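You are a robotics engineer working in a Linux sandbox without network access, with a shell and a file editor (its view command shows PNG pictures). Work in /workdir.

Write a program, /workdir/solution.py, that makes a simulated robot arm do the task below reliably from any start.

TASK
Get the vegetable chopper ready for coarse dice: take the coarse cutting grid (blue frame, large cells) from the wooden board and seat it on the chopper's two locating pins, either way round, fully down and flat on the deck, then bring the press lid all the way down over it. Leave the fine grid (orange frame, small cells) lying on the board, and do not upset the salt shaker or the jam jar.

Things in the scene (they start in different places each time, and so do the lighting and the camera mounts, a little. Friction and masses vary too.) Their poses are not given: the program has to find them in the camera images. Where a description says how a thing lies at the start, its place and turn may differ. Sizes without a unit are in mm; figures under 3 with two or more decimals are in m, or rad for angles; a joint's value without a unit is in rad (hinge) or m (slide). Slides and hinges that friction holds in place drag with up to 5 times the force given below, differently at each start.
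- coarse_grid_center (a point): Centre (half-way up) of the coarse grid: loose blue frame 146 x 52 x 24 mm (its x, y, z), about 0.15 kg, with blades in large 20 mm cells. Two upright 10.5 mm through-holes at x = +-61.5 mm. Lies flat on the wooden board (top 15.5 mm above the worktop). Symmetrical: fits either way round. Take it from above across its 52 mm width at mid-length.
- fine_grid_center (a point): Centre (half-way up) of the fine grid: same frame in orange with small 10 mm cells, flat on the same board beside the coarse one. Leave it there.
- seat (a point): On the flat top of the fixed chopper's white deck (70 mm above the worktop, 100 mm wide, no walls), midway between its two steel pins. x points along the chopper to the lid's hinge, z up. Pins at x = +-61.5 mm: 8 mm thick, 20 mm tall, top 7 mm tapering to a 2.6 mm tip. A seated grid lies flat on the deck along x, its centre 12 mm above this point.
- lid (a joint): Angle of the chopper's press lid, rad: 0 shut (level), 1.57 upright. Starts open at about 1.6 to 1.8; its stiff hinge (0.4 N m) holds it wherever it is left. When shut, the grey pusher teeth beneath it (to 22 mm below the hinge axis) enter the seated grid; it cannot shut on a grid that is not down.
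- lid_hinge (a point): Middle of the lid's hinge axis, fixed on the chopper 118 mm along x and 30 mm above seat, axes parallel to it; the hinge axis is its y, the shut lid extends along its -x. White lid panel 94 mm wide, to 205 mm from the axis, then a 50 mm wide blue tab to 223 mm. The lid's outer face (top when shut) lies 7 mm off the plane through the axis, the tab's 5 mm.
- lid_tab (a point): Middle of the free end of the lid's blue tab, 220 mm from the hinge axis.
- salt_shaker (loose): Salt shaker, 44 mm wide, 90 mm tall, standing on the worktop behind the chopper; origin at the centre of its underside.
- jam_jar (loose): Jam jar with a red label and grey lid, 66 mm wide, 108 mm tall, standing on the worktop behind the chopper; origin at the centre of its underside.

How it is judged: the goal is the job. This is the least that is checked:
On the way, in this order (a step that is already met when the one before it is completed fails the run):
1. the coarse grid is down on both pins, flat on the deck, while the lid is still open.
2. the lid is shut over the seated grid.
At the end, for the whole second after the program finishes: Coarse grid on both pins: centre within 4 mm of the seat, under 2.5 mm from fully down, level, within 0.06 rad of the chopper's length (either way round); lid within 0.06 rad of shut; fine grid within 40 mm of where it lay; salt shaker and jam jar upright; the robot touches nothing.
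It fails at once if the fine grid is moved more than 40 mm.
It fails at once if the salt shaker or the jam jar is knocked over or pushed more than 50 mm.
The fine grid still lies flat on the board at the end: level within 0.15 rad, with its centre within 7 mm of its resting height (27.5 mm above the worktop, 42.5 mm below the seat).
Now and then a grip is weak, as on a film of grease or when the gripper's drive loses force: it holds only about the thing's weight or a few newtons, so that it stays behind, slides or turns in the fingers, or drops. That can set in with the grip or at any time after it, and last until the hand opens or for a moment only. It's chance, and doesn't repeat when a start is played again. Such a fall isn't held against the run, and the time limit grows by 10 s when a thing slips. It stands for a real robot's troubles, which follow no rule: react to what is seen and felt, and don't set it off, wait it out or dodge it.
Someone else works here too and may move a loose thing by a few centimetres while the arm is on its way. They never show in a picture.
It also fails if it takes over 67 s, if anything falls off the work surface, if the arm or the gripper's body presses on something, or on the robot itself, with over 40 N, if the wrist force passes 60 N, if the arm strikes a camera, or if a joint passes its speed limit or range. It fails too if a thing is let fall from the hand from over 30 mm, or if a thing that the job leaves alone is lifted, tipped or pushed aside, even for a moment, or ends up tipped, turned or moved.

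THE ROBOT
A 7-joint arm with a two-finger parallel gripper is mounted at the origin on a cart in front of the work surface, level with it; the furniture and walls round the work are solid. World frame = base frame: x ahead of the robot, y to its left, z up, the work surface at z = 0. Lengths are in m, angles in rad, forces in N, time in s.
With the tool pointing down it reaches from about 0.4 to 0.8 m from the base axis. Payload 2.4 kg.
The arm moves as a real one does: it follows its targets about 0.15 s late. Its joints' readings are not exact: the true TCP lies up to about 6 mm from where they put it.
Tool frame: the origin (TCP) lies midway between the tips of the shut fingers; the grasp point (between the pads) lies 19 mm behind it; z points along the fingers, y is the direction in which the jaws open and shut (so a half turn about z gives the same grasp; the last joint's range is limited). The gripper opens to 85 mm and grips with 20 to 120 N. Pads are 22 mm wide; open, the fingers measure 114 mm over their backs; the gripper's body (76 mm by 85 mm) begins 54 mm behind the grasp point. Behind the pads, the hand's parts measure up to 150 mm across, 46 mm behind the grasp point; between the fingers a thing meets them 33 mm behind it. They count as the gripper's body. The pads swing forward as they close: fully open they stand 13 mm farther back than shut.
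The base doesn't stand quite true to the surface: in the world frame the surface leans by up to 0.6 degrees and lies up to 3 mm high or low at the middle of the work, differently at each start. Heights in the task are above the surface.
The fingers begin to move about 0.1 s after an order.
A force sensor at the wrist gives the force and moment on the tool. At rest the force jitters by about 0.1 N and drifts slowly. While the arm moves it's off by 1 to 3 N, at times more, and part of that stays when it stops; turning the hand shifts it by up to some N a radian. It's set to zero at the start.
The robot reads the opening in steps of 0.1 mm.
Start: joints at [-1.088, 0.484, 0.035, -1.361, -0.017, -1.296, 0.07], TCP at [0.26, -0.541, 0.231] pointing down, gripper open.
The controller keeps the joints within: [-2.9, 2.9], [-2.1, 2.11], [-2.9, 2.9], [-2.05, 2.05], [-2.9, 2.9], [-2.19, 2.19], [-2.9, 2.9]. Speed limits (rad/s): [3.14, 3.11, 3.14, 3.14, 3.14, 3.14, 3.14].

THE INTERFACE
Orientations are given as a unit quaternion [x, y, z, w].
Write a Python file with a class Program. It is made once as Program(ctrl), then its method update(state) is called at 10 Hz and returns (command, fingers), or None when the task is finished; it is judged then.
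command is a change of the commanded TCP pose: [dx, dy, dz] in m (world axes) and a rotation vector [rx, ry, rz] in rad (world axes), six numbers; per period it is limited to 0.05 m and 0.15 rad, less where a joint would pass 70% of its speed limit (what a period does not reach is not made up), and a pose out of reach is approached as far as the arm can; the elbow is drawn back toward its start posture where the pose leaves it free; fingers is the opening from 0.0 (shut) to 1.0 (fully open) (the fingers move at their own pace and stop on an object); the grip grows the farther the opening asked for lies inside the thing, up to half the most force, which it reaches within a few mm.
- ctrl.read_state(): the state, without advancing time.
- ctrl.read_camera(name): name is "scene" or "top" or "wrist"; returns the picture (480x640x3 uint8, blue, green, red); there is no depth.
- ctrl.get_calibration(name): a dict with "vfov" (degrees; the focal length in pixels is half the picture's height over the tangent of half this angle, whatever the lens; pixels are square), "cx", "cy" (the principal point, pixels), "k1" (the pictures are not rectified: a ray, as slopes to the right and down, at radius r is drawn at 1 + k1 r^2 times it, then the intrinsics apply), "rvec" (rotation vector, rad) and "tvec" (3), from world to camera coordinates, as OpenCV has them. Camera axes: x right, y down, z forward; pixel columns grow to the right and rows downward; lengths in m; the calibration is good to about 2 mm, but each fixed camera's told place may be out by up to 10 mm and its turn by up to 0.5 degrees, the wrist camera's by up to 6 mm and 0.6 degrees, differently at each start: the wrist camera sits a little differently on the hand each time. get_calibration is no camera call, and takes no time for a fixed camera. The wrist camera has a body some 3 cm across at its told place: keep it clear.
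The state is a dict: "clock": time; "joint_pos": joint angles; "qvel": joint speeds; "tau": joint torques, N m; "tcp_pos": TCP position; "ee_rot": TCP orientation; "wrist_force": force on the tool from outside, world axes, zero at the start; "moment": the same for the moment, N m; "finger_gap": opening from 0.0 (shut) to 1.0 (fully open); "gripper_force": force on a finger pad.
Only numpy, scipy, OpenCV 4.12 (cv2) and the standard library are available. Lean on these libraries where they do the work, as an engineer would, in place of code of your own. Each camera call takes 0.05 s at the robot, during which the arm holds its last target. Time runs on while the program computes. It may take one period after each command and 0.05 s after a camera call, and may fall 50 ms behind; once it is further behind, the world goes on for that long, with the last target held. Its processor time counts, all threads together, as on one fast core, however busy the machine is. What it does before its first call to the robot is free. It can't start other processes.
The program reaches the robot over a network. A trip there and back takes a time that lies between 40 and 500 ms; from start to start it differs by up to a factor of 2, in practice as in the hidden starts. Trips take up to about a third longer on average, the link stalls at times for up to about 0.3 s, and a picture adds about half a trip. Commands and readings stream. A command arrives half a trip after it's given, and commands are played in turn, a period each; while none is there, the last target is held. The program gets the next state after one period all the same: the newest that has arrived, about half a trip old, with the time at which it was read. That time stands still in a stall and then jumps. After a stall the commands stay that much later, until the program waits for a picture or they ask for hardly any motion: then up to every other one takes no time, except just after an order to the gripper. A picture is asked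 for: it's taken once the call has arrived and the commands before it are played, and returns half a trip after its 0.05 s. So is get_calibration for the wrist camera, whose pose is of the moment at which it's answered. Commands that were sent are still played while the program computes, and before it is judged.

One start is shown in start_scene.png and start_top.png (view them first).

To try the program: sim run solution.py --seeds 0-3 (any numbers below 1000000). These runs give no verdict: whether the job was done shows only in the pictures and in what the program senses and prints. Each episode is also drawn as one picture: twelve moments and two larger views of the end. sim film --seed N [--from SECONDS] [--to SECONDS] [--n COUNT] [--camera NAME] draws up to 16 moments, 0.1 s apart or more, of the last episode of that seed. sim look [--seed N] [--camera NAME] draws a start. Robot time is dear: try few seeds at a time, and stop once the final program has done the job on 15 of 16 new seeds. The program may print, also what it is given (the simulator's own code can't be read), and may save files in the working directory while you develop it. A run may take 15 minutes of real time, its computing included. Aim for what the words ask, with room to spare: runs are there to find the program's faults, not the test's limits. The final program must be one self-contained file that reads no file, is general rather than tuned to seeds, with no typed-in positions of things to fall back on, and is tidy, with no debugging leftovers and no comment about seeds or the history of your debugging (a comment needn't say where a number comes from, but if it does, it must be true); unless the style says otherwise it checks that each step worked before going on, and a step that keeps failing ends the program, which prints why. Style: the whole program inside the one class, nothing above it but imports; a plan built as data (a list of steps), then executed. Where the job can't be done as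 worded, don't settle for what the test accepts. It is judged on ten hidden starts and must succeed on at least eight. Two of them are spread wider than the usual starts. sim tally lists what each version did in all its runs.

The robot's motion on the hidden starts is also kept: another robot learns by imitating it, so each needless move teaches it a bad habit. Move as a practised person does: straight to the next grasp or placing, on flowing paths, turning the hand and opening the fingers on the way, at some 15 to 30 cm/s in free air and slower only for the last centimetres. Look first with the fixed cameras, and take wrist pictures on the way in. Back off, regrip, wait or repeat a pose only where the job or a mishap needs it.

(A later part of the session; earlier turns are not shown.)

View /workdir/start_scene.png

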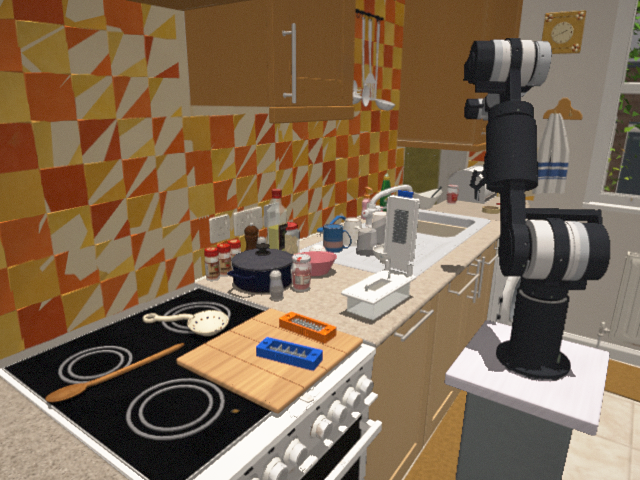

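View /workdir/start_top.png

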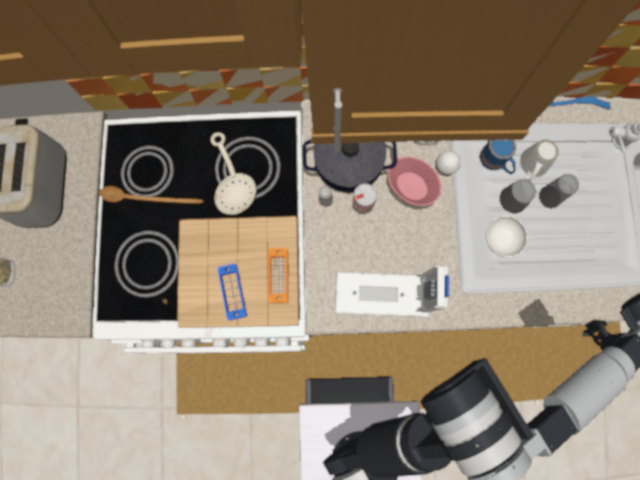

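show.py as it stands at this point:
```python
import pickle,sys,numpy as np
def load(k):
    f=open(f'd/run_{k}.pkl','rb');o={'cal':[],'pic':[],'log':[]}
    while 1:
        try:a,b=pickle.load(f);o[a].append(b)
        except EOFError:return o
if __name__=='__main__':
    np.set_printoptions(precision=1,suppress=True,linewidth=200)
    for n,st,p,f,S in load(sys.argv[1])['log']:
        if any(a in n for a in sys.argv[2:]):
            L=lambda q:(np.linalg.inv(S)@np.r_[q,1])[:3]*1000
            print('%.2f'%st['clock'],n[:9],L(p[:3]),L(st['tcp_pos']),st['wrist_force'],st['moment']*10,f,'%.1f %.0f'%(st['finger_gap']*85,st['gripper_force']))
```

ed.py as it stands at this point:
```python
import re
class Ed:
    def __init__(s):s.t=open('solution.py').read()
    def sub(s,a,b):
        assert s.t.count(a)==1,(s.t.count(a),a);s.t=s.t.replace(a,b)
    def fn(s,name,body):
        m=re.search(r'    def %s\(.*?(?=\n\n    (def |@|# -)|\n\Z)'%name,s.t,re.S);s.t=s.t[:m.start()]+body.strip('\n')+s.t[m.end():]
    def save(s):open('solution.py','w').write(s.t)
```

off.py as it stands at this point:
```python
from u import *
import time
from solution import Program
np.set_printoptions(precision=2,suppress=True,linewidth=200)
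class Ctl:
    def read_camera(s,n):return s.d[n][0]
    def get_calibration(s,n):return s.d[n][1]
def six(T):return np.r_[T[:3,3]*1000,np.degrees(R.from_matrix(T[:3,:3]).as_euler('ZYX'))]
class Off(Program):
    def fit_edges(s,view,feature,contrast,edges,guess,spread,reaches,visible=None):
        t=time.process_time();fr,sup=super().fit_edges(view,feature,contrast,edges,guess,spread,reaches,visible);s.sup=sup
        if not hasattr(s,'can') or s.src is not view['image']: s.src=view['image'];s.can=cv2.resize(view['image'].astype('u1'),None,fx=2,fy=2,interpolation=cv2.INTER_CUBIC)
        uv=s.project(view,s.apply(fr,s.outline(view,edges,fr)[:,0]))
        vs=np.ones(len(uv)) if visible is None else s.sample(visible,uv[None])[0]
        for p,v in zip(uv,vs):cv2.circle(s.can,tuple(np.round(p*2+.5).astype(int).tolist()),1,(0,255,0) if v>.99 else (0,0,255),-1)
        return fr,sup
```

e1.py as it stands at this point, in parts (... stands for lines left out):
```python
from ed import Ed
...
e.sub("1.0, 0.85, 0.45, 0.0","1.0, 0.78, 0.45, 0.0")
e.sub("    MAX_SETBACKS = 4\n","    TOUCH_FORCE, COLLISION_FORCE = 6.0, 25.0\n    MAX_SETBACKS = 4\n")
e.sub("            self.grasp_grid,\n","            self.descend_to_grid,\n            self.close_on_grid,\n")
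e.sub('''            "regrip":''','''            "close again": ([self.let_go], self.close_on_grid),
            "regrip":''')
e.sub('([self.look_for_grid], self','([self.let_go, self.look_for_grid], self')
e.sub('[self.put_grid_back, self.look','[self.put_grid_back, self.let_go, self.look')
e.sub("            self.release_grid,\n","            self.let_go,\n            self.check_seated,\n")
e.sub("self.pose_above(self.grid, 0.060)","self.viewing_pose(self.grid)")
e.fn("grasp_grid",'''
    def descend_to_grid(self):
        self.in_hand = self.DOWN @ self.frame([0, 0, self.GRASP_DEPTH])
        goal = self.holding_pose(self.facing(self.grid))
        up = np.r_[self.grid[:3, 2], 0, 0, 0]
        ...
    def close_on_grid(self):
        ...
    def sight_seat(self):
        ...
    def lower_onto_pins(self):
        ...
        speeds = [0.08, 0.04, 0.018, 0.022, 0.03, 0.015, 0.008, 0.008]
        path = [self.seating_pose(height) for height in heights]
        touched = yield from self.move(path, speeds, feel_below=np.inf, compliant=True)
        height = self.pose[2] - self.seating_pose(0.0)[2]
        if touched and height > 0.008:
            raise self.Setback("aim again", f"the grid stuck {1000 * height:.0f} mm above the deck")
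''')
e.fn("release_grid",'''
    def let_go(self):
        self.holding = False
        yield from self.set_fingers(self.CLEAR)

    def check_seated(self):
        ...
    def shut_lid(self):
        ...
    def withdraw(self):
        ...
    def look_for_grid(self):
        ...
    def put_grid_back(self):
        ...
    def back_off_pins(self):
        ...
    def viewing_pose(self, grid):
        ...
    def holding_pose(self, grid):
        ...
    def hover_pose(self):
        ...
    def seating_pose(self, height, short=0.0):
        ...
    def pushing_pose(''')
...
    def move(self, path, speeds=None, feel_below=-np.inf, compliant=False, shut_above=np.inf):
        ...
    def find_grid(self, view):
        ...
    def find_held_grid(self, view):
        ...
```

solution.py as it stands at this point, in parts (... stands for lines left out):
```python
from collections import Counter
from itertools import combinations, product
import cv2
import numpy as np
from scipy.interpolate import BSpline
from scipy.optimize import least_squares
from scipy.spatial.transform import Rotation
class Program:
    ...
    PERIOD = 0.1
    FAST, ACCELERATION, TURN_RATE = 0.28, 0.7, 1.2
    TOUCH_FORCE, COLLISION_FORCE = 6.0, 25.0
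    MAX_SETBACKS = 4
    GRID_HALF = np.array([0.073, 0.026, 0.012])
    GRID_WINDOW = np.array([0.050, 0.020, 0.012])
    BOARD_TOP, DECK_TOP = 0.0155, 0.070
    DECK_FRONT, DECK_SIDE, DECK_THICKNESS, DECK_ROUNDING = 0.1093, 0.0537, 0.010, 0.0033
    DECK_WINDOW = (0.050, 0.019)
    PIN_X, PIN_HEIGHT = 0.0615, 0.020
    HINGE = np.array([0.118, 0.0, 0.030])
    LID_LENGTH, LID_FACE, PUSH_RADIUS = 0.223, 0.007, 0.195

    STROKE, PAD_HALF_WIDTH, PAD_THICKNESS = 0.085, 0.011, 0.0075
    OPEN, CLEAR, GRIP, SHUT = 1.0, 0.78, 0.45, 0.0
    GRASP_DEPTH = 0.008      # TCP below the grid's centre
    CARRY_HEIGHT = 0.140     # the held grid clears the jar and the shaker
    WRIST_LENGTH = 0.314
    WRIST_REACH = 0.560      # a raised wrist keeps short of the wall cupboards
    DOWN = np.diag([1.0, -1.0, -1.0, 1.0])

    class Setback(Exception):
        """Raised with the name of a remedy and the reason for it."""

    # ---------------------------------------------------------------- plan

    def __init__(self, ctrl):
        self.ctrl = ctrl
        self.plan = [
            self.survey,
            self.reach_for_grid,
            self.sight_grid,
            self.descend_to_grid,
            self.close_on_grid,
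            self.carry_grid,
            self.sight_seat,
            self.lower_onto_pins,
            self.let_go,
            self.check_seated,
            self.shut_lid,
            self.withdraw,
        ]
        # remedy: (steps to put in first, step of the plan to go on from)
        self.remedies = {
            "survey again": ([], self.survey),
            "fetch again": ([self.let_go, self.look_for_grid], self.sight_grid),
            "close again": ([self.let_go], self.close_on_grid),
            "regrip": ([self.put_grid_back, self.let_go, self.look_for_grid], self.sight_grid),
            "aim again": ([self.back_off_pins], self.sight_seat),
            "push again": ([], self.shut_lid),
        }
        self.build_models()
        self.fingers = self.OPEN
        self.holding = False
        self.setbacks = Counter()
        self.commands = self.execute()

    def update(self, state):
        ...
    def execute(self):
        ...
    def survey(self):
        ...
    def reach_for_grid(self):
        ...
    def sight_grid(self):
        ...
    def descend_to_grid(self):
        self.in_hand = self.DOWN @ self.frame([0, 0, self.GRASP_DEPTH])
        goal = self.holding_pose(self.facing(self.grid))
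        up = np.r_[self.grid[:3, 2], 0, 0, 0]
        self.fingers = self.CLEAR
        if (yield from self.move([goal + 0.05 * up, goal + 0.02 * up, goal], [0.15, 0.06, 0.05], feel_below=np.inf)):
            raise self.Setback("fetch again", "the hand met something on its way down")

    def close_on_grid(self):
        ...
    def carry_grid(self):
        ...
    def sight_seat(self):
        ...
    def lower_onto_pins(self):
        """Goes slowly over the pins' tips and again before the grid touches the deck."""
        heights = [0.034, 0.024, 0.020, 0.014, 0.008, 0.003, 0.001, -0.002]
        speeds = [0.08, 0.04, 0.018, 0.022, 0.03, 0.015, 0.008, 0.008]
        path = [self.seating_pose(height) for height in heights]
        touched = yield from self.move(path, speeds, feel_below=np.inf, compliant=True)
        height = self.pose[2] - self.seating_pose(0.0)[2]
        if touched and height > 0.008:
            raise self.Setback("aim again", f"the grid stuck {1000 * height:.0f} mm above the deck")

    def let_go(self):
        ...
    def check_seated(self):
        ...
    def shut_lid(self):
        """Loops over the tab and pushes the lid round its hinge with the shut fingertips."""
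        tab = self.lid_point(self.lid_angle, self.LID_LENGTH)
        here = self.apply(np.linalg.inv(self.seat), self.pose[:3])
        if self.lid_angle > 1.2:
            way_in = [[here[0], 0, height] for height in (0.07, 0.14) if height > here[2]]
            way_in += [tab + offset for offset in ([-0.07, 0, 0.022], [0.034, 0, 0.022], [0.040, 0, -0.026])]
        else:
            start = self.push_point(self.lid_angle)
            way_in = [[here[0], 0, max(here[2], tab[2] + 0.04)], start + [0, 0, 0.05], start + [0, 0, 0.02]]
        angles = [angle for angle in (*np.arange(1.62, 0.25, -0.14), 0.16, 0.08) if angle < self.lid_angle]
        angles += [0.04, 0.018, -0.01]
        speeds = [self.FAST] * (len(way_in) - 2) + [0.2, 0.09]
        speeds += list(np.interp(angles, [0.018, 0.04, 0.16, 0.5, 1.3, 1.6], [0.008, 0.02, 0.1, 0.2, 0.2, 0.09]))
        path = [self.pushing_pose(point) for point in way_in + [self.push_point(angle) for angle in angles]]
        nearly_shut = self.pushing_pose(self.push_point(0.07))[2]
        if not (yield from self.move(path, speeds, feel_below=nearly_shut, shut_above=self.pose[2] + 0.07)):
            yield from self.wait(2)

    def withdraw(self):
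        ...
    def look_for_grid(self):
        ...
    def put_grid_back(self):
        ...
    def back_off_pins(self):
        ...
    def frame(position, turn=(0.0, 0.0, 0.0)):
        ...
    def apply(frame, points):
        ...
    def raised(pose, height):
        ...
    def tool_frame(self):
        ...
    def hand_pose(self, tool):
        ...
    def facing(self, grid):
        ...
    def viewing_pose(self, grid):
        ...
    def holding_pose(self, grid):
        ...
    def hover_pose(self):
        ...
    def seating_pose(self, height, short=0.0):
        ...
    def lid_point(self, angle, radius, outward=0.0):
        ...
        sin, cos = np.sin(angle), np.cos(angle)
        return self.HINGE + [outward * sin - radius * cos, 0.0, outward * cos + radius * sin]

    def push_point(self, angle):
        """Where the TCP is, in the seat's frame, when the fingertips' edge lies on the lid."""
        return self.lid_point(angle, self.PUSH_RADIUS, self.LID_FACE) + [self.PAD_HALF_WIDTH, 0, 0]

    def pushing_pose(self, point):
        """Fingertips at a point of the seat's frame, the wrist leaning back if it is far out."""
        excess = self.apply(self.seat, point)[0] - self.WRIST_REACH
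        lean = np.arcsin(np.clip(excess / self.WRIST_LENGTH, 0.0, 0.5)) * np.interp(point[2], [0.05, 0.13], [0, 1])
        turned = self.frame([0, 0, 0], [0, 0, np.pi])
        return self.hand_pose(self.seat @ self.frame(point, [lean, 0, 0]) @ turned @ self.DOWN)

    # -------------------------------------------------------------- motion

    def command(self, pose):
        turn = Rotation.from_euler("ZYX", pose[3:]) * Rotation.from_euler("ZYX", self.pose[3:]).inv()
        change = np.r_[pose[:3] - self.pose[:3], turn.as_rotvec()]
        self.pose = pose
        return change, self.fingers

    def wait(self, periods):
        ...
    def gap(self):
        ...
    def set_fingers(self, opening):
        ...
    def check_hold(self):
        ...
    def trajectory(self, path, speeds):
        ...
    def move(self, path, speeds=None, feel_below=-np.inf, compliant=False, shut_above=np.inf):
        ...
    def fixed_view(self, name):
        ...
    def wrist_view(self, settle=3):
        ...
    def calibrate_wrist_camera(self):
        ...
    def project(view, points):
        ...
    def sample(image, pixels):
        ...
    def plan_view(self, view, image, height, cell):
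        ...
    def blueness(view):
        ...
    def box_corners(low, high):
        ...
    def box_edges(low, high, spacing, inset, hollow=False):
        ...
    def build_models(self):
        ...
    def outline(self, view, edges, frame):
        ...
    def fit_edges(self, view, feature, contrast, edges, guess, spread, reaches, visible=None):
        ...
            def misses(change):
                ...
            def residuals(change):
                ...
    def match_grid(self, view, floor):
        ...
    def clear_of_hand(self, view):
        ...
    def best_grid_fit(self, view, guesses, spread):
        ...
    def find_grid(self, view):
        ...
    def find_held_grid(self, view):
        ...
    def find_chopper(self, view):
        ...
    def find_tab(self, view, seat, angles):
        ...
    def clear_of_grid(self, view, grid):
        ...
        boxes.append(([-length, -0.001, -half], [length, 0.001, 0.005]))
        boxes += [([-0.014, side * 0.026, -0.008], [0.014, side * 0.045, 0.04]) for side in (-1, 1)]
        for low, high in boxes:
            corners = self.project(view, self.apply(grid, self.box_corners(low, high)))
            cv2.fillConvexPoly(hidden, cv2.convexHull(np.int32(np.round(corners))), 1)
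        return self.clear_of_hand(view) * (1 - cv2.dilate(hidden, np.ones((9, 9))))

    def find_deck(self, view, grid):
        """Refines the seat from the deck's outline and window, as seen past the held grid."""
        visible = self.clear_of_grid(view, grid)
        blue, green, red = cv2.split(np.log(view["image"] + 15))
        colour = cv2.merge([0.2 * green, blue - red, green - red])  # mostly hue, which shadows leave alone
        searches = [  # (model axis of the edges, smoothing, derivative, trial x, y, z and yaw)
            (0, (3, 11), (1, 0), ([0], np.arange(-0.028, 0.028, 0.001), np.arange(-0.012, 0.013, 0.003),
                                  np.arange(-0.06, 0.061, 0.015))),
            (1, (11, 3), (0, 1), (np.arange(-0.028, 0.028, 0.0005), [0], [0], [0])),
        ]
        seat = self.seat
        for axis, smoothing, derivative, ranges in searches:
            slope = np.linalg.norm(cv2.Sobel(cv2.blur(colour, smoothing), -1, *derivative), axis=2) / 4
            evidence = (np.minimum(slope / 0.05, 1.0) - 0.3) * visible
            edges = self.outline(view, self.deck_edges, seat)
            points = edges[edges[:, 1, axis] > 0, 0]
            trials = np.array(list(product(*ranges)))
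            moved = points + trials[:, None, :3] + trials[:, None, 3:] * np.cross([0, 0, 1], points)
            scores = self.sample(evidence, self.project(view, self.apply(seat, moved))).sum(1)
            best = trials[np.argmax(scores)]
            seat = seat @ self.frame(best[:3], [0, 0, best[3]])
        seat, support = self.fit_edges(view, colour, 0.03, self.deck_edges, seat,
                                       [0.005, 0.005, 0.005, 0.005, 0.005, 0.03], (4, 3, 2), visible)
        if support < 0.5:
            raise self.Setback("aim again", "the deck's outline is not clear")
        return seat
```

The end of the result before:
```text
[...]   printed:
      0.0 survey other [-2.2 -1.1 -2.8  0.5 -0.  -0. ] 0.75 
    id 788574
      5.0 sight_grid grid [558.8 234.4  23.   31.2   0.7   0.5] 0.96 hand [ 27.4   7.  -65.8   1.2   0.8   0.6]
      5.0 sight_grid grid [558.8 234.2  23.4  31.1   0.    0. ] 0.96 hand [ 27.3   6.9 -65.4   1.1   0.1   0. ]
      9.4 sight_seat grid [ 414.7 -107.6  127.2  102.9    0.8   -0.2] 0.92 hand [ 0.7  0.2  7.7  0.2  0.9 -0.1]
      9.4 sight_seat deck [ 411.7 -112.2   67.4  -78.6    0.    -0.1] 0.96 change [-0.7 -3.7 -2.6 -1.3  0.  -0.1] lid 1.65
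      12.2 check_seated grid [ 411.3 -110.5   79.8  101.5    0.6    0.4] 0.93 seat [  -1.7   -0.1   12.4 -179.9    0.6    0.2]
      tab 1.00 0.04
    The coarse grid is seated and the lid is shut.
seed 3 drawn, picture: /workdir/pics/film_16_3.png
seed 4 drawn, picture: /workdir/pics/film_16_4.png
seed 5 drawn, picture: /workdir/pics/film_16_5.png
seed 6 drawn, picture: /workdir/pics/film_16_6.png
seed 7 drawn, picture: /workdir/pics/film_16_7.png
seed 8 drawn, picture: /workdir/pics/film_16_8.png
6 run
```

```bash
cd /workdir; cat > st.py <<'E'
from show import *
import cv2
np.set_printoptions(precision=2,suppress=True,linewidth=200)
rows=[]
for k in sys.argv[1:]:
    d=load(k);L=d['log'];pk={}
    for n,st,p,f,S in L:pk[n[:7]]=max(pk.get(n[:7],0),round(np.linalg.norm(st['wrist_force'])))
    Q=np.array([l[1]['joint_pos'] for l in L]);n,st,p,f,S=L[-1]
    g=[l[1]['gripper_force'] for l in L if l[0] in('carry_grid','sight_seat','lower_onto_pins')]
    print(k,pk,'\n    maxq',abs(Q).max(0),'end z',round((st['tcp_pos'][2]-S[2,3])*1000),'off',(st['tcp_pos']-p[:3])*1000,'grip min',round(min(g)))
    P=[[p[2] for p in d['pic'] if p[0]==n and p[1]=='wrist'] for n in('sight_seat','check_seated','withdraw')]
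    rows.append(np.vstack([p[-1][30:400,150:450] if p else np.zeros((370,300,3),'u1') for p in P]))
cv2.imwrite('a.png',np.hstack(rows))
E
python3 st.py 810939 881760 859384 524706 573103 788574; python3 show.py 788574 lower let_go;python3 show.py 859384 shut withdraw | tail -24; python3 show.py 881760 desc close carry | head -24
```

View /workdir/a.png

```text
810939 {'reach_f': 2, 'sight_g': 1, 'descend': 1, 'close_o': 1, 'carry_g': 3, 'sight_s': 2, 'lower_o': 2, 'let_go': 18, 'shut_li': 17, 'withdra': 36, 'end': 1} 
    maxq [1.09 0.83 0.44 1.79 0.27 1.52 2.1 ] end z 73 off [ -1.86  -0.33 -22.52] grip min 64
881760 {'reach_f': 2, 'sight_g': 1, 'descend': 1, 'close_o': 1, 'carry_g': 4, 'sight_s': 2, 'lower_o': 6, 'let_go': 13, 'shut_li': 11, 'withdra': 16, 'end': 1} 
    maxq [1.09 0.68 0.46 1.8  0.24 1.5  1.83] end z 98 off [ 0.46 -0.21 -0.91] grip min 64
859384 {'reach_f': 2, 'sight_g': 1, 'descend': 1, 'close_o': 2, 'carry_g': 3, 'sight_s': 2, 'lower_o': 7, 'let_go': 17, 'shut_li': 25, 'withdra': 36, 'end': 1} 
    maxq [1.09 0.57 0.47 1.99 0.2  1.49 1.83] end z 89 off [-0.86 -0.79 -6.59] grip min 63
524706 {'reach_f': 2, 'sight_g': 1, 'descend': 1, 'close_o': 1, 'carry_g': 7, 'sight_s': 3, 'lower_o': 2, 'let_go': 4, 'shut_li': 18, 'withdra': 34, 'end': 1} 
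    maxq [1.09 0.62 0.49 1.88 0.24 1.49 2.11] end z 81 off [  0.24  -0.34 -13.86] grip min 30
573103 {'reach_f': 2, 'sight_g': 1, 'descend': 1, 'close_o': 1, 'carry_g': 3, 'sight_s': 2, 'lower_o': 2, 'let_go': 16, 'shut_li': 9, 'withdra': 20, 'end': 1} 
    maxq [1.09 0.67 0.48 1.85 0.26 1.51 2.05] end z 96 off [ 0.43 -0.37 -2.54] grip min 64
788574 {'reach_f': 2, 'sight_g': 2, 'descend': 2, 'close_o': 2, 'carry_g': 28, 'sight_s': 2, 'lower_o': 7, 'let_go': 30, 'shut_li': 16, 'withdra': 34, 'end': 1} 
    maxq [1.09 0.7  0.4  2.04 0.2  1.51 2.29] end z 95 off [ 0.55 -0.34 -3.64] grip min 64
9.21 lower_ont [-2.5  2.7 47.6] [-3.6  4.8 53.5] [ 0.7  0.9 -1.7] [-0.2  0.   0.1] 0.45 50.4 64
9.62 lower_ont [-0.5  1.1 40.5] [-3.5  3.5 51.4] [ 0.8  1.1 -1.4] [0. 0. 0.] 0.45 50.4 64
9.71 lower_ont [ 0.5  0.1 33.8] [-3.3  3.5 50.8] [ 0.6  1.2 -1. ] [ 0.  -0.   0.1] 0.45 50.4 64
9.82 lower_ont [ 0.6  0.1 28.8] [-2.4  3.1 47.5] [ 0.9  0.9 -1. ] [-0.1 -0.   0.1] 0.45 50.4 64
9.92 lower_ont [ 0.6  0.1 25.6] [-1.1  2.  41.3] [ 1.   1.3 -1.3] [-0.2  0.   0.1] 0.45 50.4 64
10.00 lower_ont [ 0.6  0.1 23.4] [-0.1  0.7 35.7] [ 0.8  0.7 -1.7] [-0.2  0.   0.1] 0.45 50.4 64
10.12 lower_ont [ 0.6  0.1 21.5] [ 0.9 -0.4 29.6] [ 0.5  1.2 -1.6] [-0.2 -0.  -0. ] 0.45 50.4 64
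10.22 lower_ont [ 0.6  0.1 19.5] [ 1.  -0.3 26.4] [ 0.9  0.9 -1.5] [-0.1 -0.1  0.1] 0.45 50.4 64
10.32 lower_ont [ 0.6  0.1 17.3] [ 0.9 -0.  24.2] [ 1.1  1.  -1.5] [-0.2 -0.   0.1] 0.45 50.4 64
10.42 lower_ont [ 0.6  0.1 14.9] [ 0.8  0.1 22.3] [ 0.9  1.3 -1.5] [-0.  -0.   0.1] 0.45 50.4 64
10.52 lower_ont [ 0.6  0.1 12.2] [ 0.4  0.2 20.3] [0.4 3.  0.1] [3.1 0.6 0.1] 0.45 50.4 64
10.62 lower_ont [0.5 0.2 9.8] [-0.3  0.2 18. ] [-0.   5.9  2.1] [8.1 1.8 0. ] 0.45 50.4 64
10.72 lower_ont [0.4 0.2 7.9] [-0.6  0.1 15.5] [-0.   6.2  0. ] [9.9 1.8 0.1] 0.45 50.4 64
10.81 lower_ont [0.3 0.2 6.5] [-0.7  0.  13.1] [-0.5  6.7 -0. ] [10.8  2.1  0.1] 0.45 50.4 64
10.92 lower_ont [0.2 0.2 5.4] [-0.8 -0.  10.5] [-0.4  6.5 -0.1] [10.5  2.1  0.1] 0.45 50.4 64
11.02 lower_ont [0.1 0.2 4.6] [-0.8 -0.   8.6] [-0.1  6.7 -0.1] [10.   2.   0.1] 0.45 50.4 64
11.02 lower_ont [-0.   0.3  3.7] [-0.8 -0.   8.6] [-0.1  6.7 -0.1] [10.   2.   0.1] 0.45 50.4 64
11.02 lower_ont [-0.1  0.3  2.9] [-0.8 -0.   8.6] [-0.1  6.7 -0.1] [10.   2.   0.1] 0.45 50.4 64
11.32 lower_ont [-0.2  0.3  2.3] [-0.8 -0.   5.8] [-0.2  6.1 -0.1] [9.1 2.1 0.1] 0.45 50.4 64
11.42 let_go [-0.2  0.3  2.3] [-0.9  0.   5.6] [-0.8  6.4  1.3] [ 8.7  3.  -0.3] 0.78 50.4 64
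11.52 let_go [-0.2  0.3  2.3] [-0.9  0.   5.1] [-1.2  7.3  5.3] [ 8.   4.6 -1. ] 0.78 50.4 65
11.61 let_go [-0.2  0.3  2.3] [-1.   0.   4.9] [-1.5  8.2 19.4] [ 8.8  8.5 -1.1] 0.78 50.4 67
11.72 let_go [-0.2  0.3  2.3] [-1.   0.   4.8] [-2.4  8.9 28.6] [ 9.7 12.1 -1.3] 0.78 50.4 68
11.82 let_go [-0.2  0.3  2.3] [-0.2  0.8  4.2] [1.4 0.3 0.9] [-0.3 -0.5  0.1] 0.78 56.4 0
16.44 shut_lid [-64.2   0.   56.1] [-53.7   1.6 101.4] [2.4 1.1 4.9] [ 3.3 -4.2  0.1] 0.0 -0.0 2
16.54 shut_lid [-64.9   0.   51.2] [-58.    1.6  88.4] [2.3 1.6 4.7] [ 4.1 -4.   0.2] 0.0 -0.0 2
16.66 shut_lid [-65.3   0.   47.7] [-61.7   1.5  75.2] [ 3.2 -0.2  4.6] [ 1.  -6.5 -0.1] 0.0 -0.0 2
16.75 shut_lid [-65.5   0.   45.1] [-63.5   1.1  66.3] [ 3.3 -0.9  4.4] [-0.5 -6.8  0. ] 0.0 0.0 2
16.84 shut_lid [-65.7   0.   43.3] [-64.4   0.6  59.3] [3.1 0.3 4.2] [ 1.7 -6.3 -0.1] 0.0 0.0 2
16.96 shut_lid [-65.7   0.   41.9] [-65.1   0.4  53. ] [3.2 1.  4.3] [ 2.9 -6.1  0.1] 0.0 0.0 2
17.04 shut_lid [-65.8   0.   40.8] [-65.3   0.3  49.8] [3.  1.1 4.4] [ 3.4 -5.8  0.1] 0.0 0.0 2
17.16 shut_lid [-65.9   0.   39.8] [-65.5   0.2  46.6] [3.2 1.4 4.5] [ 3.9 -5.4  0.1] 0.0 -0.0 2
17.25 shut_lid [-65.9   0.   38.9] [-65.6   0.2  44.8] [3.  1.7 4.5] [ 4.5 -5.3  0.1] 0.0 -0.0 2
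17.35 shut_lid [-65.9   0.   38. ] [-65.6   0.1  43.3] [2.5 1.9 4.3] [ 4.8 -4.9  0. ] 0.0 -0.0 2
17.46 shut_lid [-66.    0.   37.2] [-65.7   0.1  41.9] [2.3 2.1 4.2] [ 5.3 -4.7  0.1] 0.0 -0.0 2
17.54 shut_lid [-66.    0.   36.4] [-65.7   0.1  41.1] [2.5 2.4 4.1] [ 5.7 -4.7  0.2] 0.0 -0.0 2
17.65 shut_lid [-66.    0.   35.6] [-65.7   0.1  40. ] [1.8 2.1 4. ] [ 5.3 -4.2  0.1] 0.0 -0.0 2
17.75 shut_lid [-66.1   0.   35. ] [-65.6   0.   39.1] [2.3 2.5 3.9] [ 5.5 -4.   0.2] 0.0 -0.0 2
17.85 shut_lid [-66.1   0.   35. ] [-65.6   0.1  38.7] [ 0.1  2.9 18.3] [ 6.8 -0.3  0.3] 0.0 0.0 9
17.94 shut_lid [-66.1   0.   35. ] [-65.6   0.1  38.6] [-1.3  3.  24.5] [7.1 2.5 0.3] 0.0 0.0 12
18.05 withdraw [-66.1  -0.   38.4] [-65.6   0.1  38.5] [-2.6  3.5 33.4] [7.6 5.5 0.3] 0.0 0.0 17
18.15 withdraw [-66.1  -0.   48.4] [-65.6   0.2  38.5] [-3.9  3.  35.6] [7.4 7.5 0.4] 0.0 0.0 18
18.25 withdraw [-66.1  -0.1  65. ] [-65.6   0.2  38.5] [-4.   3.  35.9] [7.4 8.  0.3] 0.0 0.0 18
18.35 withdraw [-66.2  -0.1  81.7] [-65.7   0.1  38.5] [-3.1  2.9 28. ] [6.6 6.4 0.3] 0.0 0.0 14
18.45 withdraw [-66.2  -0.1  91.7] [-64.9  -1.2  39.4] [ 0.8 -0.9 -0.3] [-0.3 -0.6  0.2] 0.0 0.0 0
18.55 withdraw [-66.2  -0.1  95. ] [-63.7  -3.5  46.7] [ 0.5 -0.7 -1.5] [-0.6  0.1  0.3] 0.0 0.0 0
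18.65 withdraw [-66.2  -0.1  95. ] [-64.6  -2.3  62. ] [ 0.  -0.8 -0.4] [-0.5 -0.1  0.3] 0.0 0.0 0
18.75 withdraw [-66.2  -0.1  95. ] [-65.   -1.4  77.6] [ 0.5 -1.   0.2] [-0.6 -0.3  0.3] 0.0 0.0 0
5.23 descend_t [-465.1 -222.8   15.1] [-463.2 -224.4   20.6] [ 1.1 -0.3 -0.7] [-0.1 -0.3  0.1] 0.78 84.9 0
5.75 descend_t [-467.4 -217.8    7.6] [-464.3 -224.7   18.4] [ 0.8  0.1 -0. ] [ 0.  -0.2  0.1] 0.78 84.9 0
5.85 descend_t [-469.9 -212.3   -4. ] [-464.5 -224.4   17.9] [0.4 0.1 0.1] [ 0.  -0.2  0.1] 0.78 81.7 0
5.95 descend_t [-470.8 -210.2  -15. ] [-465.6 -222.    15.4] [ 0.2 -0.2  0.2] [-0.1 -0.   0.1] 0.78 68.3 0
6.05 descend_t [-470.8 -210.2  -23.9] [-467.7 -217.7    8.4] [1.1 0.2 0.2] [-0.1 -0.3  0.1] 0.78 66.4 0
6.15 descend_t [-470.8 -210.2  -31.2] [-469.6 -213.6   -2.6] [ 1.1  0.2 -0.5] [-0.  -0.4  0.1] 0.78 66.4 0
6.24 descend_t [-470.8 -210.2  -37.3] [-470.1 -211.3  -13.1] [ 0.7  0.  -0.1] [-0.  -0.5  0.1] 0.78 66.4 0
6.35 descend_t [-470.8 -210.2  -42.8] [-470.4 -210.   -22.7] [ 0.1 -0.3 -0.2] [-0.1 -0.4  0.1] 0.78 66.4 0
6.44 descend_t [-470.8 -210.2  -47.9] [-471.1 -209.7  -28.8] [ 0.7  0.1 -0.3] [ 0.  -0.2  0. ] 0.78 66.4 0
6.54 descend_t [-470.8 -210.2  -50.8] [-471.5 -209.7  -34.8] [1.1 0.2 0.1] [-0.  -0.2  0.1] 0.78 66.4 0
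6.65 close_on_ [-470.8 -210.2  -50.8] [-471.4 -209.9  -40.9] [ 0.8 -0.1  0.1] [-0.  -0.3  0.1] 0.45 66.4 0
6.75 close_on_ [-470.8 -210.2  -50.8] [-471.  -210.1  -46. ] [ 0.7  0.1 -0.1] [-0.1 -0.4  0.1] 0.45 66.4 0
6.85 close_on_ [-470.8 -210.2  -50.8] [-470.3 -210.5  -49.4] [ 0.8  0.2 -0.4] [-0.  -0.3  0.1] 0.45 62.8 0
6.95 carry_gri [-470.8 -210.2  -47.3] [-469.9 -210.7  -50. ] [2.5 0.3 3.4] [ 0.1 -1.8  0.1] 0.45 50.4 64
7.04 carry_gri [-470.6 -210.1  -37. ] [-470.3 -210.5  -50.1] [1.  0.2 3.3] [0.8 0.8 0.2] 0.45 50.4 65
7.15 carry_gri [-469.9 -209.8  -19.9] [-470.4 -210.5  -49.8] [ 0.9 -0.2 -1.6] [-0.1 -0.3  0.1] 0.45 50.4 64
7.25 carry_gri [-467.6 -208.7    4. ] [-469.6 -211.   -47.5] [ 0.6 -0.  -2.7] [-0.2 -0.2  0.1] 0.45 50.4 64
7.35 carry_gri [-462.8 -206.6   27.3] [-469.3 -210.9  -37.8] [ 1.  -0.1 -2.6] [ 0.  -0.2  0.1] 0.45 50.4 64
7.44 carry_gri [-456.8 -203.9   42.9] [-469.1 -210.2  -22.1] [ 0.2  0.4 -2.7] [ 0.  -0.2  0.1] 0.45 50.4 64
7.55 carry_gri [-447.3 -199.6   53.2] [-467.7 -209.4    2. ] [ 0.9  0.4 -1.2] [ 0.2 -0.2  0.1] 0.45 50.4 64
7.64 carry_gri [-429.7 -191.7   61.4] [-464.8 -207.8   22.5] [ 0.5  1.4 -0.6] [ 0.2 -0.2  0.1] 0.45 50.4 64
7.75 carry_gri [-405.6 -180.8   66.7] [-458.6 -204.6   41.2] [ 0.9  0.4 -1.3] [ 0.3 -0.1  0.1] 0.45 50.4 64
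7.85 carry_gri [-380.4 -169.5   69.2] [-449.3 -199.4   53.2] [ 1.1  1.  -1. ] [ 0.8 -0.3  0. ] 0.45 50.4 64
7.94 carry_gri [-355.2 -158.1   70. ] [-434.4 -192.6   61. ] [ 0.6  2.  -1.6] [ 0.7 -0.2  0.1] 0.45 50.4 64
```

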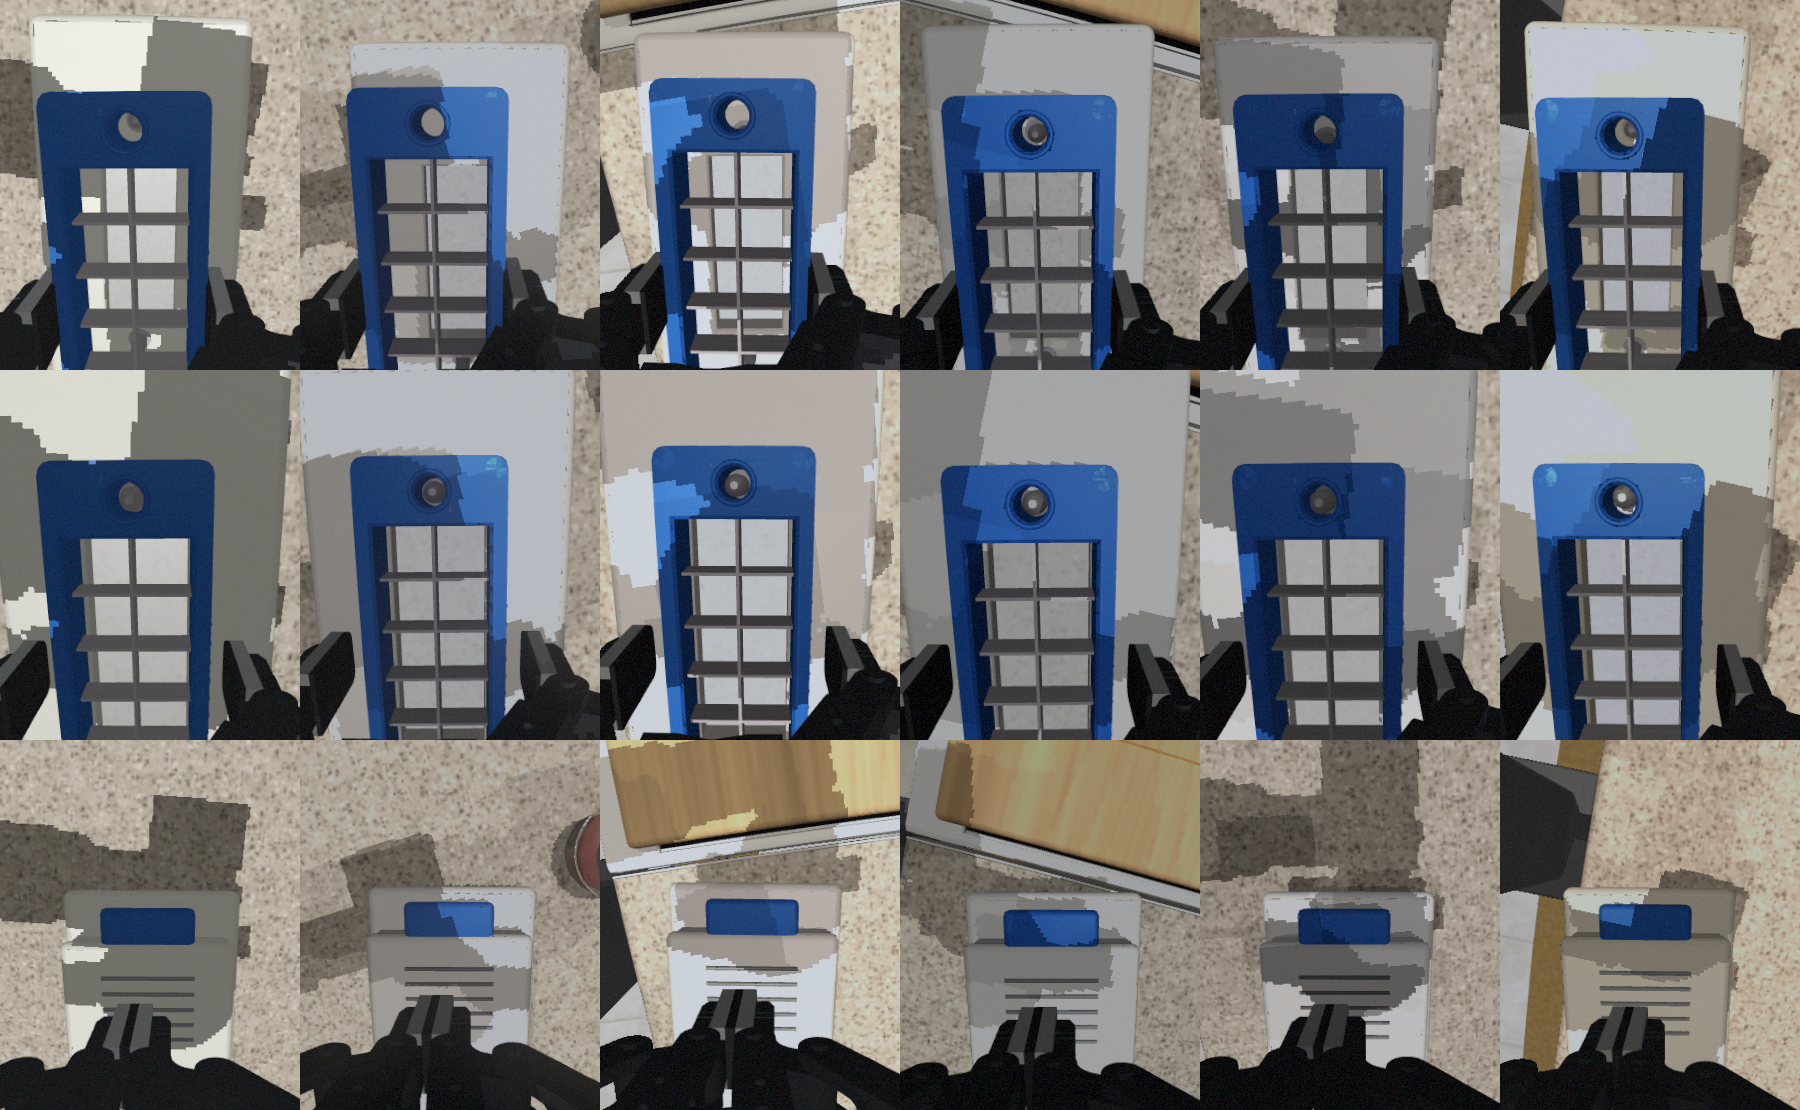

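```bash
cd /workdir; cat > e2.py <<'E'
from ed import Ed
e=Ed()
e.sub("0.001, -0.002]","0.001, -0.0012]")
e.sub("angles += [0.04, 0.018, -0.01]","angles += [0.04, 0.02, -0.002]")
e.sub("[0.018, 0.04, 0.16,","[0.02, 0.04, 0.16,")
e.sub('''on its way down")
''','''on its way down")
        yield from self.wait(1)
''')
e.sub('''    WRIST_REACH = 0.560      # a raised wrist keeps short of the wall cupboards
''','''    WRIST_NEAREST = 0.430    # nearer the base than this, the elbow comes close to its limit
    WRIST_FARTHEST = 0.560   # a raised wrist keeps short of the wall cupboards
''')
e.fn("pushing_pose",'''
    def pushing_pose(self, point):
        """Fingertips at a point of the seat's frame, leaning sideways where the wrist needs room."""
        x, y, _ = self.apply(self.seat, point)
        too_far = max(x - self.WRIST_FARTHEST, 0.0) * np.interp(point[2], [0.05, 0.13], [0, 1])
        too_near = max(self.WRIST_NEAREST - np.hypot(x, y), 0.0)
        lean = np.arcsin(np.clip((too_near - too_far) / self.WRIST_LENGTH, -0.5, 0.5)) * np.sign(self.seat[1, 0])
        turned = self.frame([0, 0, 0], [0, 0, np.pi])
        return self.hand_pose(self.seat @ self.frame(point, [lean, 0, 0]) @ turned @ self.DOWN)
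''')
e.sub('''        path = [self.seating_pose(height) for height in heights]
''','''        short = (0.0, 0.003, -0.003)[self.jams % 3]  # the picture is least sure along the chopper
        path = [self.seating_pose(height, short) for height in heights]
''')
e.sub('''height > 0.008:
''','''height > 0.008:
            self.jams += 1
''')
e.sub('''        self.setbacks = Counter()
''','''        self.jams = 0
        self.setbacks = Counter()
''')
e.fn("find_deck",'''
    def find_deck(self, view, grid):
        """Refines the seat from the deck's outline and window, as seen past the held grid.

        An edge shows as a change of colour and, round the outside, as the start of the
        worktop's speckle; the speckle tells the true outline from shading on the rounded rim.
        """
        visible = self.clear_of_grid(view, grid)
        blue, green, red = cv2.split(np.log(view["image"] + 15))
        colour = cv2.merge([0.2 * green, blue - red, green - red])
        evidence = []
        for across, smoothing in (((1, 0), (3, 11)), ((0, 1), (11, 3))):
            change = np.linalg.norm(cv2.Sobel(cv2.blur(colour, smoothing), -1, *across), axis=2)
            speckle = np.minimum(np.abs(cv2.Sobel(green, -1, *across[::-1])) / 0.2, 1.0)
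            onset = cv2.Sobel(cv2.blur(speckle, smoothing), -1, *across, ksize=5) / 16
            evidence.append(cv2.merge([np.tanh(change / 0.2) - 0.3, onset]) * visible[..., None])
        searches = [  # (axis the edges run along, trial shifts in x, y, z and yaw)
            (0, [0], np.linspace(-0.028, 0.028, 57), np.linspace(-0.012, 0.012, 9), np.linspace(-0.06, 0.06, 9)),
            (0, [0], np.linspace(-0.002, 0.002, 9), np.linspace(-0.004, 0.004, 9), np.linspace(-0.015, 0.015, 7)),
            (1, np.linspace(-0.028, 0.028, 113), [0], [0], [0]),
        ]
        seat = self.seat
        for axis, *shifts in searches:
            edges = self.outline(view, self.deck_edges, seat)
            points = edges[edges[:, 1, axis] > 0, 0]
            outwards = np.sign(points[:, 1 - axis]) * (np.abs(points[:, 1 - axis]) > self.DECK_WINDOW[1 - axis])
            trials = np.array(list(product(*shifts)))
            moved = points + trials[:, None, :3] + trials[:, None, 3:] * np.cross([0, 0, 1], points)
            seen = self.sample(evidence[axis], self.project(view, self.apply(seat, moved)))
            best = trials[np.argmax((seen[..., 0] + seen[..., 1] * outwards).sum(1))]
            seat = seat @ self.frame(best[:3], [0, 0, best[3]])
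        seat, support = self.fit_edges(view, colour, 0.02, self.deck_edges, seat,
                                       [0.001, 0.001, 0.002, 0.005, 0.005, 0.01], (2, 2), visible)
        if support < 0.5:
            raise self.Setback("aim again", "the deck's outline is not clear")
        return seat
''')
e.save()
E
python3 e2.py; cat > deck.py <<'E'
from off import *
from show import load
import sys
cv2.setNumThreads(1)
rng=np.random.default_rng(0);o=[];o2=[]
for k in sys.argv[1:]:
    d=load(k);c=Ctl();p=Off(c);P=d['pic'];c.d={q[1]:(q[2],d['cal'][0][q[1]]) for q in P[:2]};p.state=P[1][3];list(p.survey());S0=p.seat
    p.in_hand=p.DOWN@p.frame([0,0,.008])
    def V(names):
        q=[q for q in P if q[0] in names and q[1]=='wrist'][-1];p.state=q[3];return {**p.wrist,'image':q[2].astype('f4'),'camera':p.tool_frame()@p.wrist['camera']}
    v=V(['sight_seat']);g=p.find_held_grid(v);t=time.process_time();S=p.find_deck(v,g);t=time.process_time()-t;sup=p.sup;o.append(cv2.resize(p.can[60:800,320:880],None,fx=.7,fy=.7,interpolation=cv2.INTER_AREA))
    E=[]
    for i in range(12):
        p.seat=S@p.frame(rng.uniform(-1,1,3)*[.022,.022,.008],[0,0,rng.uniform(-.04,.04)]);E.append(six(np.linalg.inv(S)@p.find_deck(v,g)))
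    v=V(['check_seated','release_grid']);Y,X=np.meshgrid(*[np.linspace(-.008,.008,161)]*2)
    w=p.sample(v['image'],p.project(v,p.apply(S,np.dstack([X-.0615,Y,X*0+.02]))));w=np.clip(w*200/w[55:105,55:105,1].max(),0,255).astype('u1');cv2.circle(w,(80,80),13,(0,255,0),1);o[-1][-161:,:161]=w
    print(k,'vs online',six(np.linalg.inv(d['log'][-1][4])@S)[:4],'sup %.2f cpu %.2f'%(sup,t),'worst over priors',abs(np.array(E)).max(0)[:4])
while len(o)%5:o.append(o[0]*0)
cv2.imwrite('a.png',np.vstack([np.hstack(o[i:i+5]) for i in range(0,len(o),5)]))
E
OMP_NUM_THREADS=1 python3 deck.py 892879 874566 964854 810939 881760 859384 524706 573103 788574; python3 show.py 788574 close carry | head -8;python3 show.py 524706 close carry | head -8
```

View /workdir/a.png

```text
892879 vs online [-0.06  0.08  0.9  -0.04] sup 0.99 cpu 0.11 worst over priors [0.03 0.07 0.12 0.04]
874566 vs online [-0.11  0.11  0.98  0.03] sup 1.00 cpu 0.09 worst over priors [0.02 0.03 0.22 0.05]
964854 vs online [-0.02  0.14  0.88  0.03] sup 0.98 cpu 0.09 worst over priors [0.04 0.04 0.16 0.05]
810939 vs online [-0.03 -0.02  0.05 -0.01] sup 1.00 cpu 0.09 worst over priors [0.04 0.04 0.06 0.03]
881760 vs online [0.06 0.06 0.04 0.  ] sup 1.00 cpu 0.08 worst over priors [ 3.63  5.25 22.59  0.09]
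859384 vs online [ 0.01  0.   -0.02  0.02] sup 0.90 cpu 0.09 worst over priors [0.08 0.02 0.19 0.05]
524706 vs online [-0.    0.07  0.13 -0.01] sup 0.92 cpu 0.09 worst over priors [0.03 0.04 0.17 0.06]
573103 vs online [-0.06  0.02 -0.05 -0.04] sup 1.00 cpu 0.08 worst over priors [0.06 0.02 0.07 0.03]
788574 vs online [-2.95 -0.01 -0.11  0.1 ] sup 0.96 cpu 0.08 worst over priors [0.03 0.02 0.11 0.05]
6.32 close_on_ [-306.3  215.8  -54.6] [-306.3  216.7  -45.2] [ 1.4  0.8 -0.1] [-0.   0.  -0.1] 0.45 66.4 0
6.41 close_on_ [-306.3  215.8  -54.6] [-306.2  216.2  -49.8] [1.  0.2 0. ] [-0.1  0.  -0. ] 0.45 66.4 0
6.52 close_on_ [-306.3  215.8  -54.6] [-306.1  215.5  -53.2] [ 1.2  0.1 -0.2] [-0.1 -0.1 -0.1] 0.45 61.7 0
6.62 carry_gri [-306.3  215.8  -51.3] [-306.1  215.3  -53.7] [-1.   0.8 28.2] [ 1.7  3.2 -0.2] 0.45 50.4 68
6.72 carry_gri [-306.2  215.7  -41.6] [-306.1  215.4  -53.6] [1.2 0.3 4. ] [0.7 0.4 0.1] 0.45 50.4 65
6.82 carry_gri [-305.9  215.4  -25.4] [-306.2  215.3  -53.5] [ 1.1  0.1 -1.5] [-0.1 -0.1 -0.1] 0.45 50.4 64
6.92 carry_gri [-304.6  214.6   -2.7] [-306.1  214.2  -51.6] [ 0.7  0.4 -2.1] [-0.1  0.1 -0.1] 0.45 50.4 64
7.02 carry_gri [-301.8  212.6   21.7] [-305.9  214.1  -42.6] [ 0.9  0.6 -2.4] [-0.1 -0.  -0. ] 0.45 50.4 64
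6.58 close_on_ [-323.1   37.5  -50.3] [-323.    37.5  -40.7] [-0.3 -0.9 -0.1] [-0.3  0.  -0.3] 0.45 66.4 0
6.67 close_on_ [-323.1   37.5  -50.3] [-322.9   37.2  -45.6] [-0.4 -0.8 -0.1] [-0.3  0.  -0.3] 0.45 66.4 0
6.78 close_on_ [-323.1   37.5  -50.3] [-322.5   36.4  -49.3] [-0.3 -0.6 -0.1] [-0.3  0.  -0.3] 0.45 62.8 0
6.88 carry_gri [-323.1   37.5  -46.9] [-322.6   36.6  -49.6] [-2.9 -3.8  4.9] [-3.8  3.4 -0.3] 0.45 50.4 64
6.97 carry_gri [-323.    37.5  -37.1] [-323.    37.1  -49.6] [-0.1 -0.2  3.1] [-0.1  0.4 -0.3] 0.45 50.4 65
7.08 carry_gri [-322.6   37.4  -20.6] [-323.    37.1  -49.3] [-0.6 -0.9 -1.4] [-0.5  0.2 -0.3] 0.45 50.4 64
7.17 carry_gri [-321.1   37.3    2.4] [-322.6   36.3  -47.4] [-0.5 -1.1 -2.4] [-0.4  0.1 -0.3] 0.45 51.1 36
7.28 carry_gri [-317.9   36.9   26.1] [-322.4   36.1  -38.7] [-0.2 -1.  -2.8] [-0.3  0.1 -0.3] 0.45 51.2 30
```

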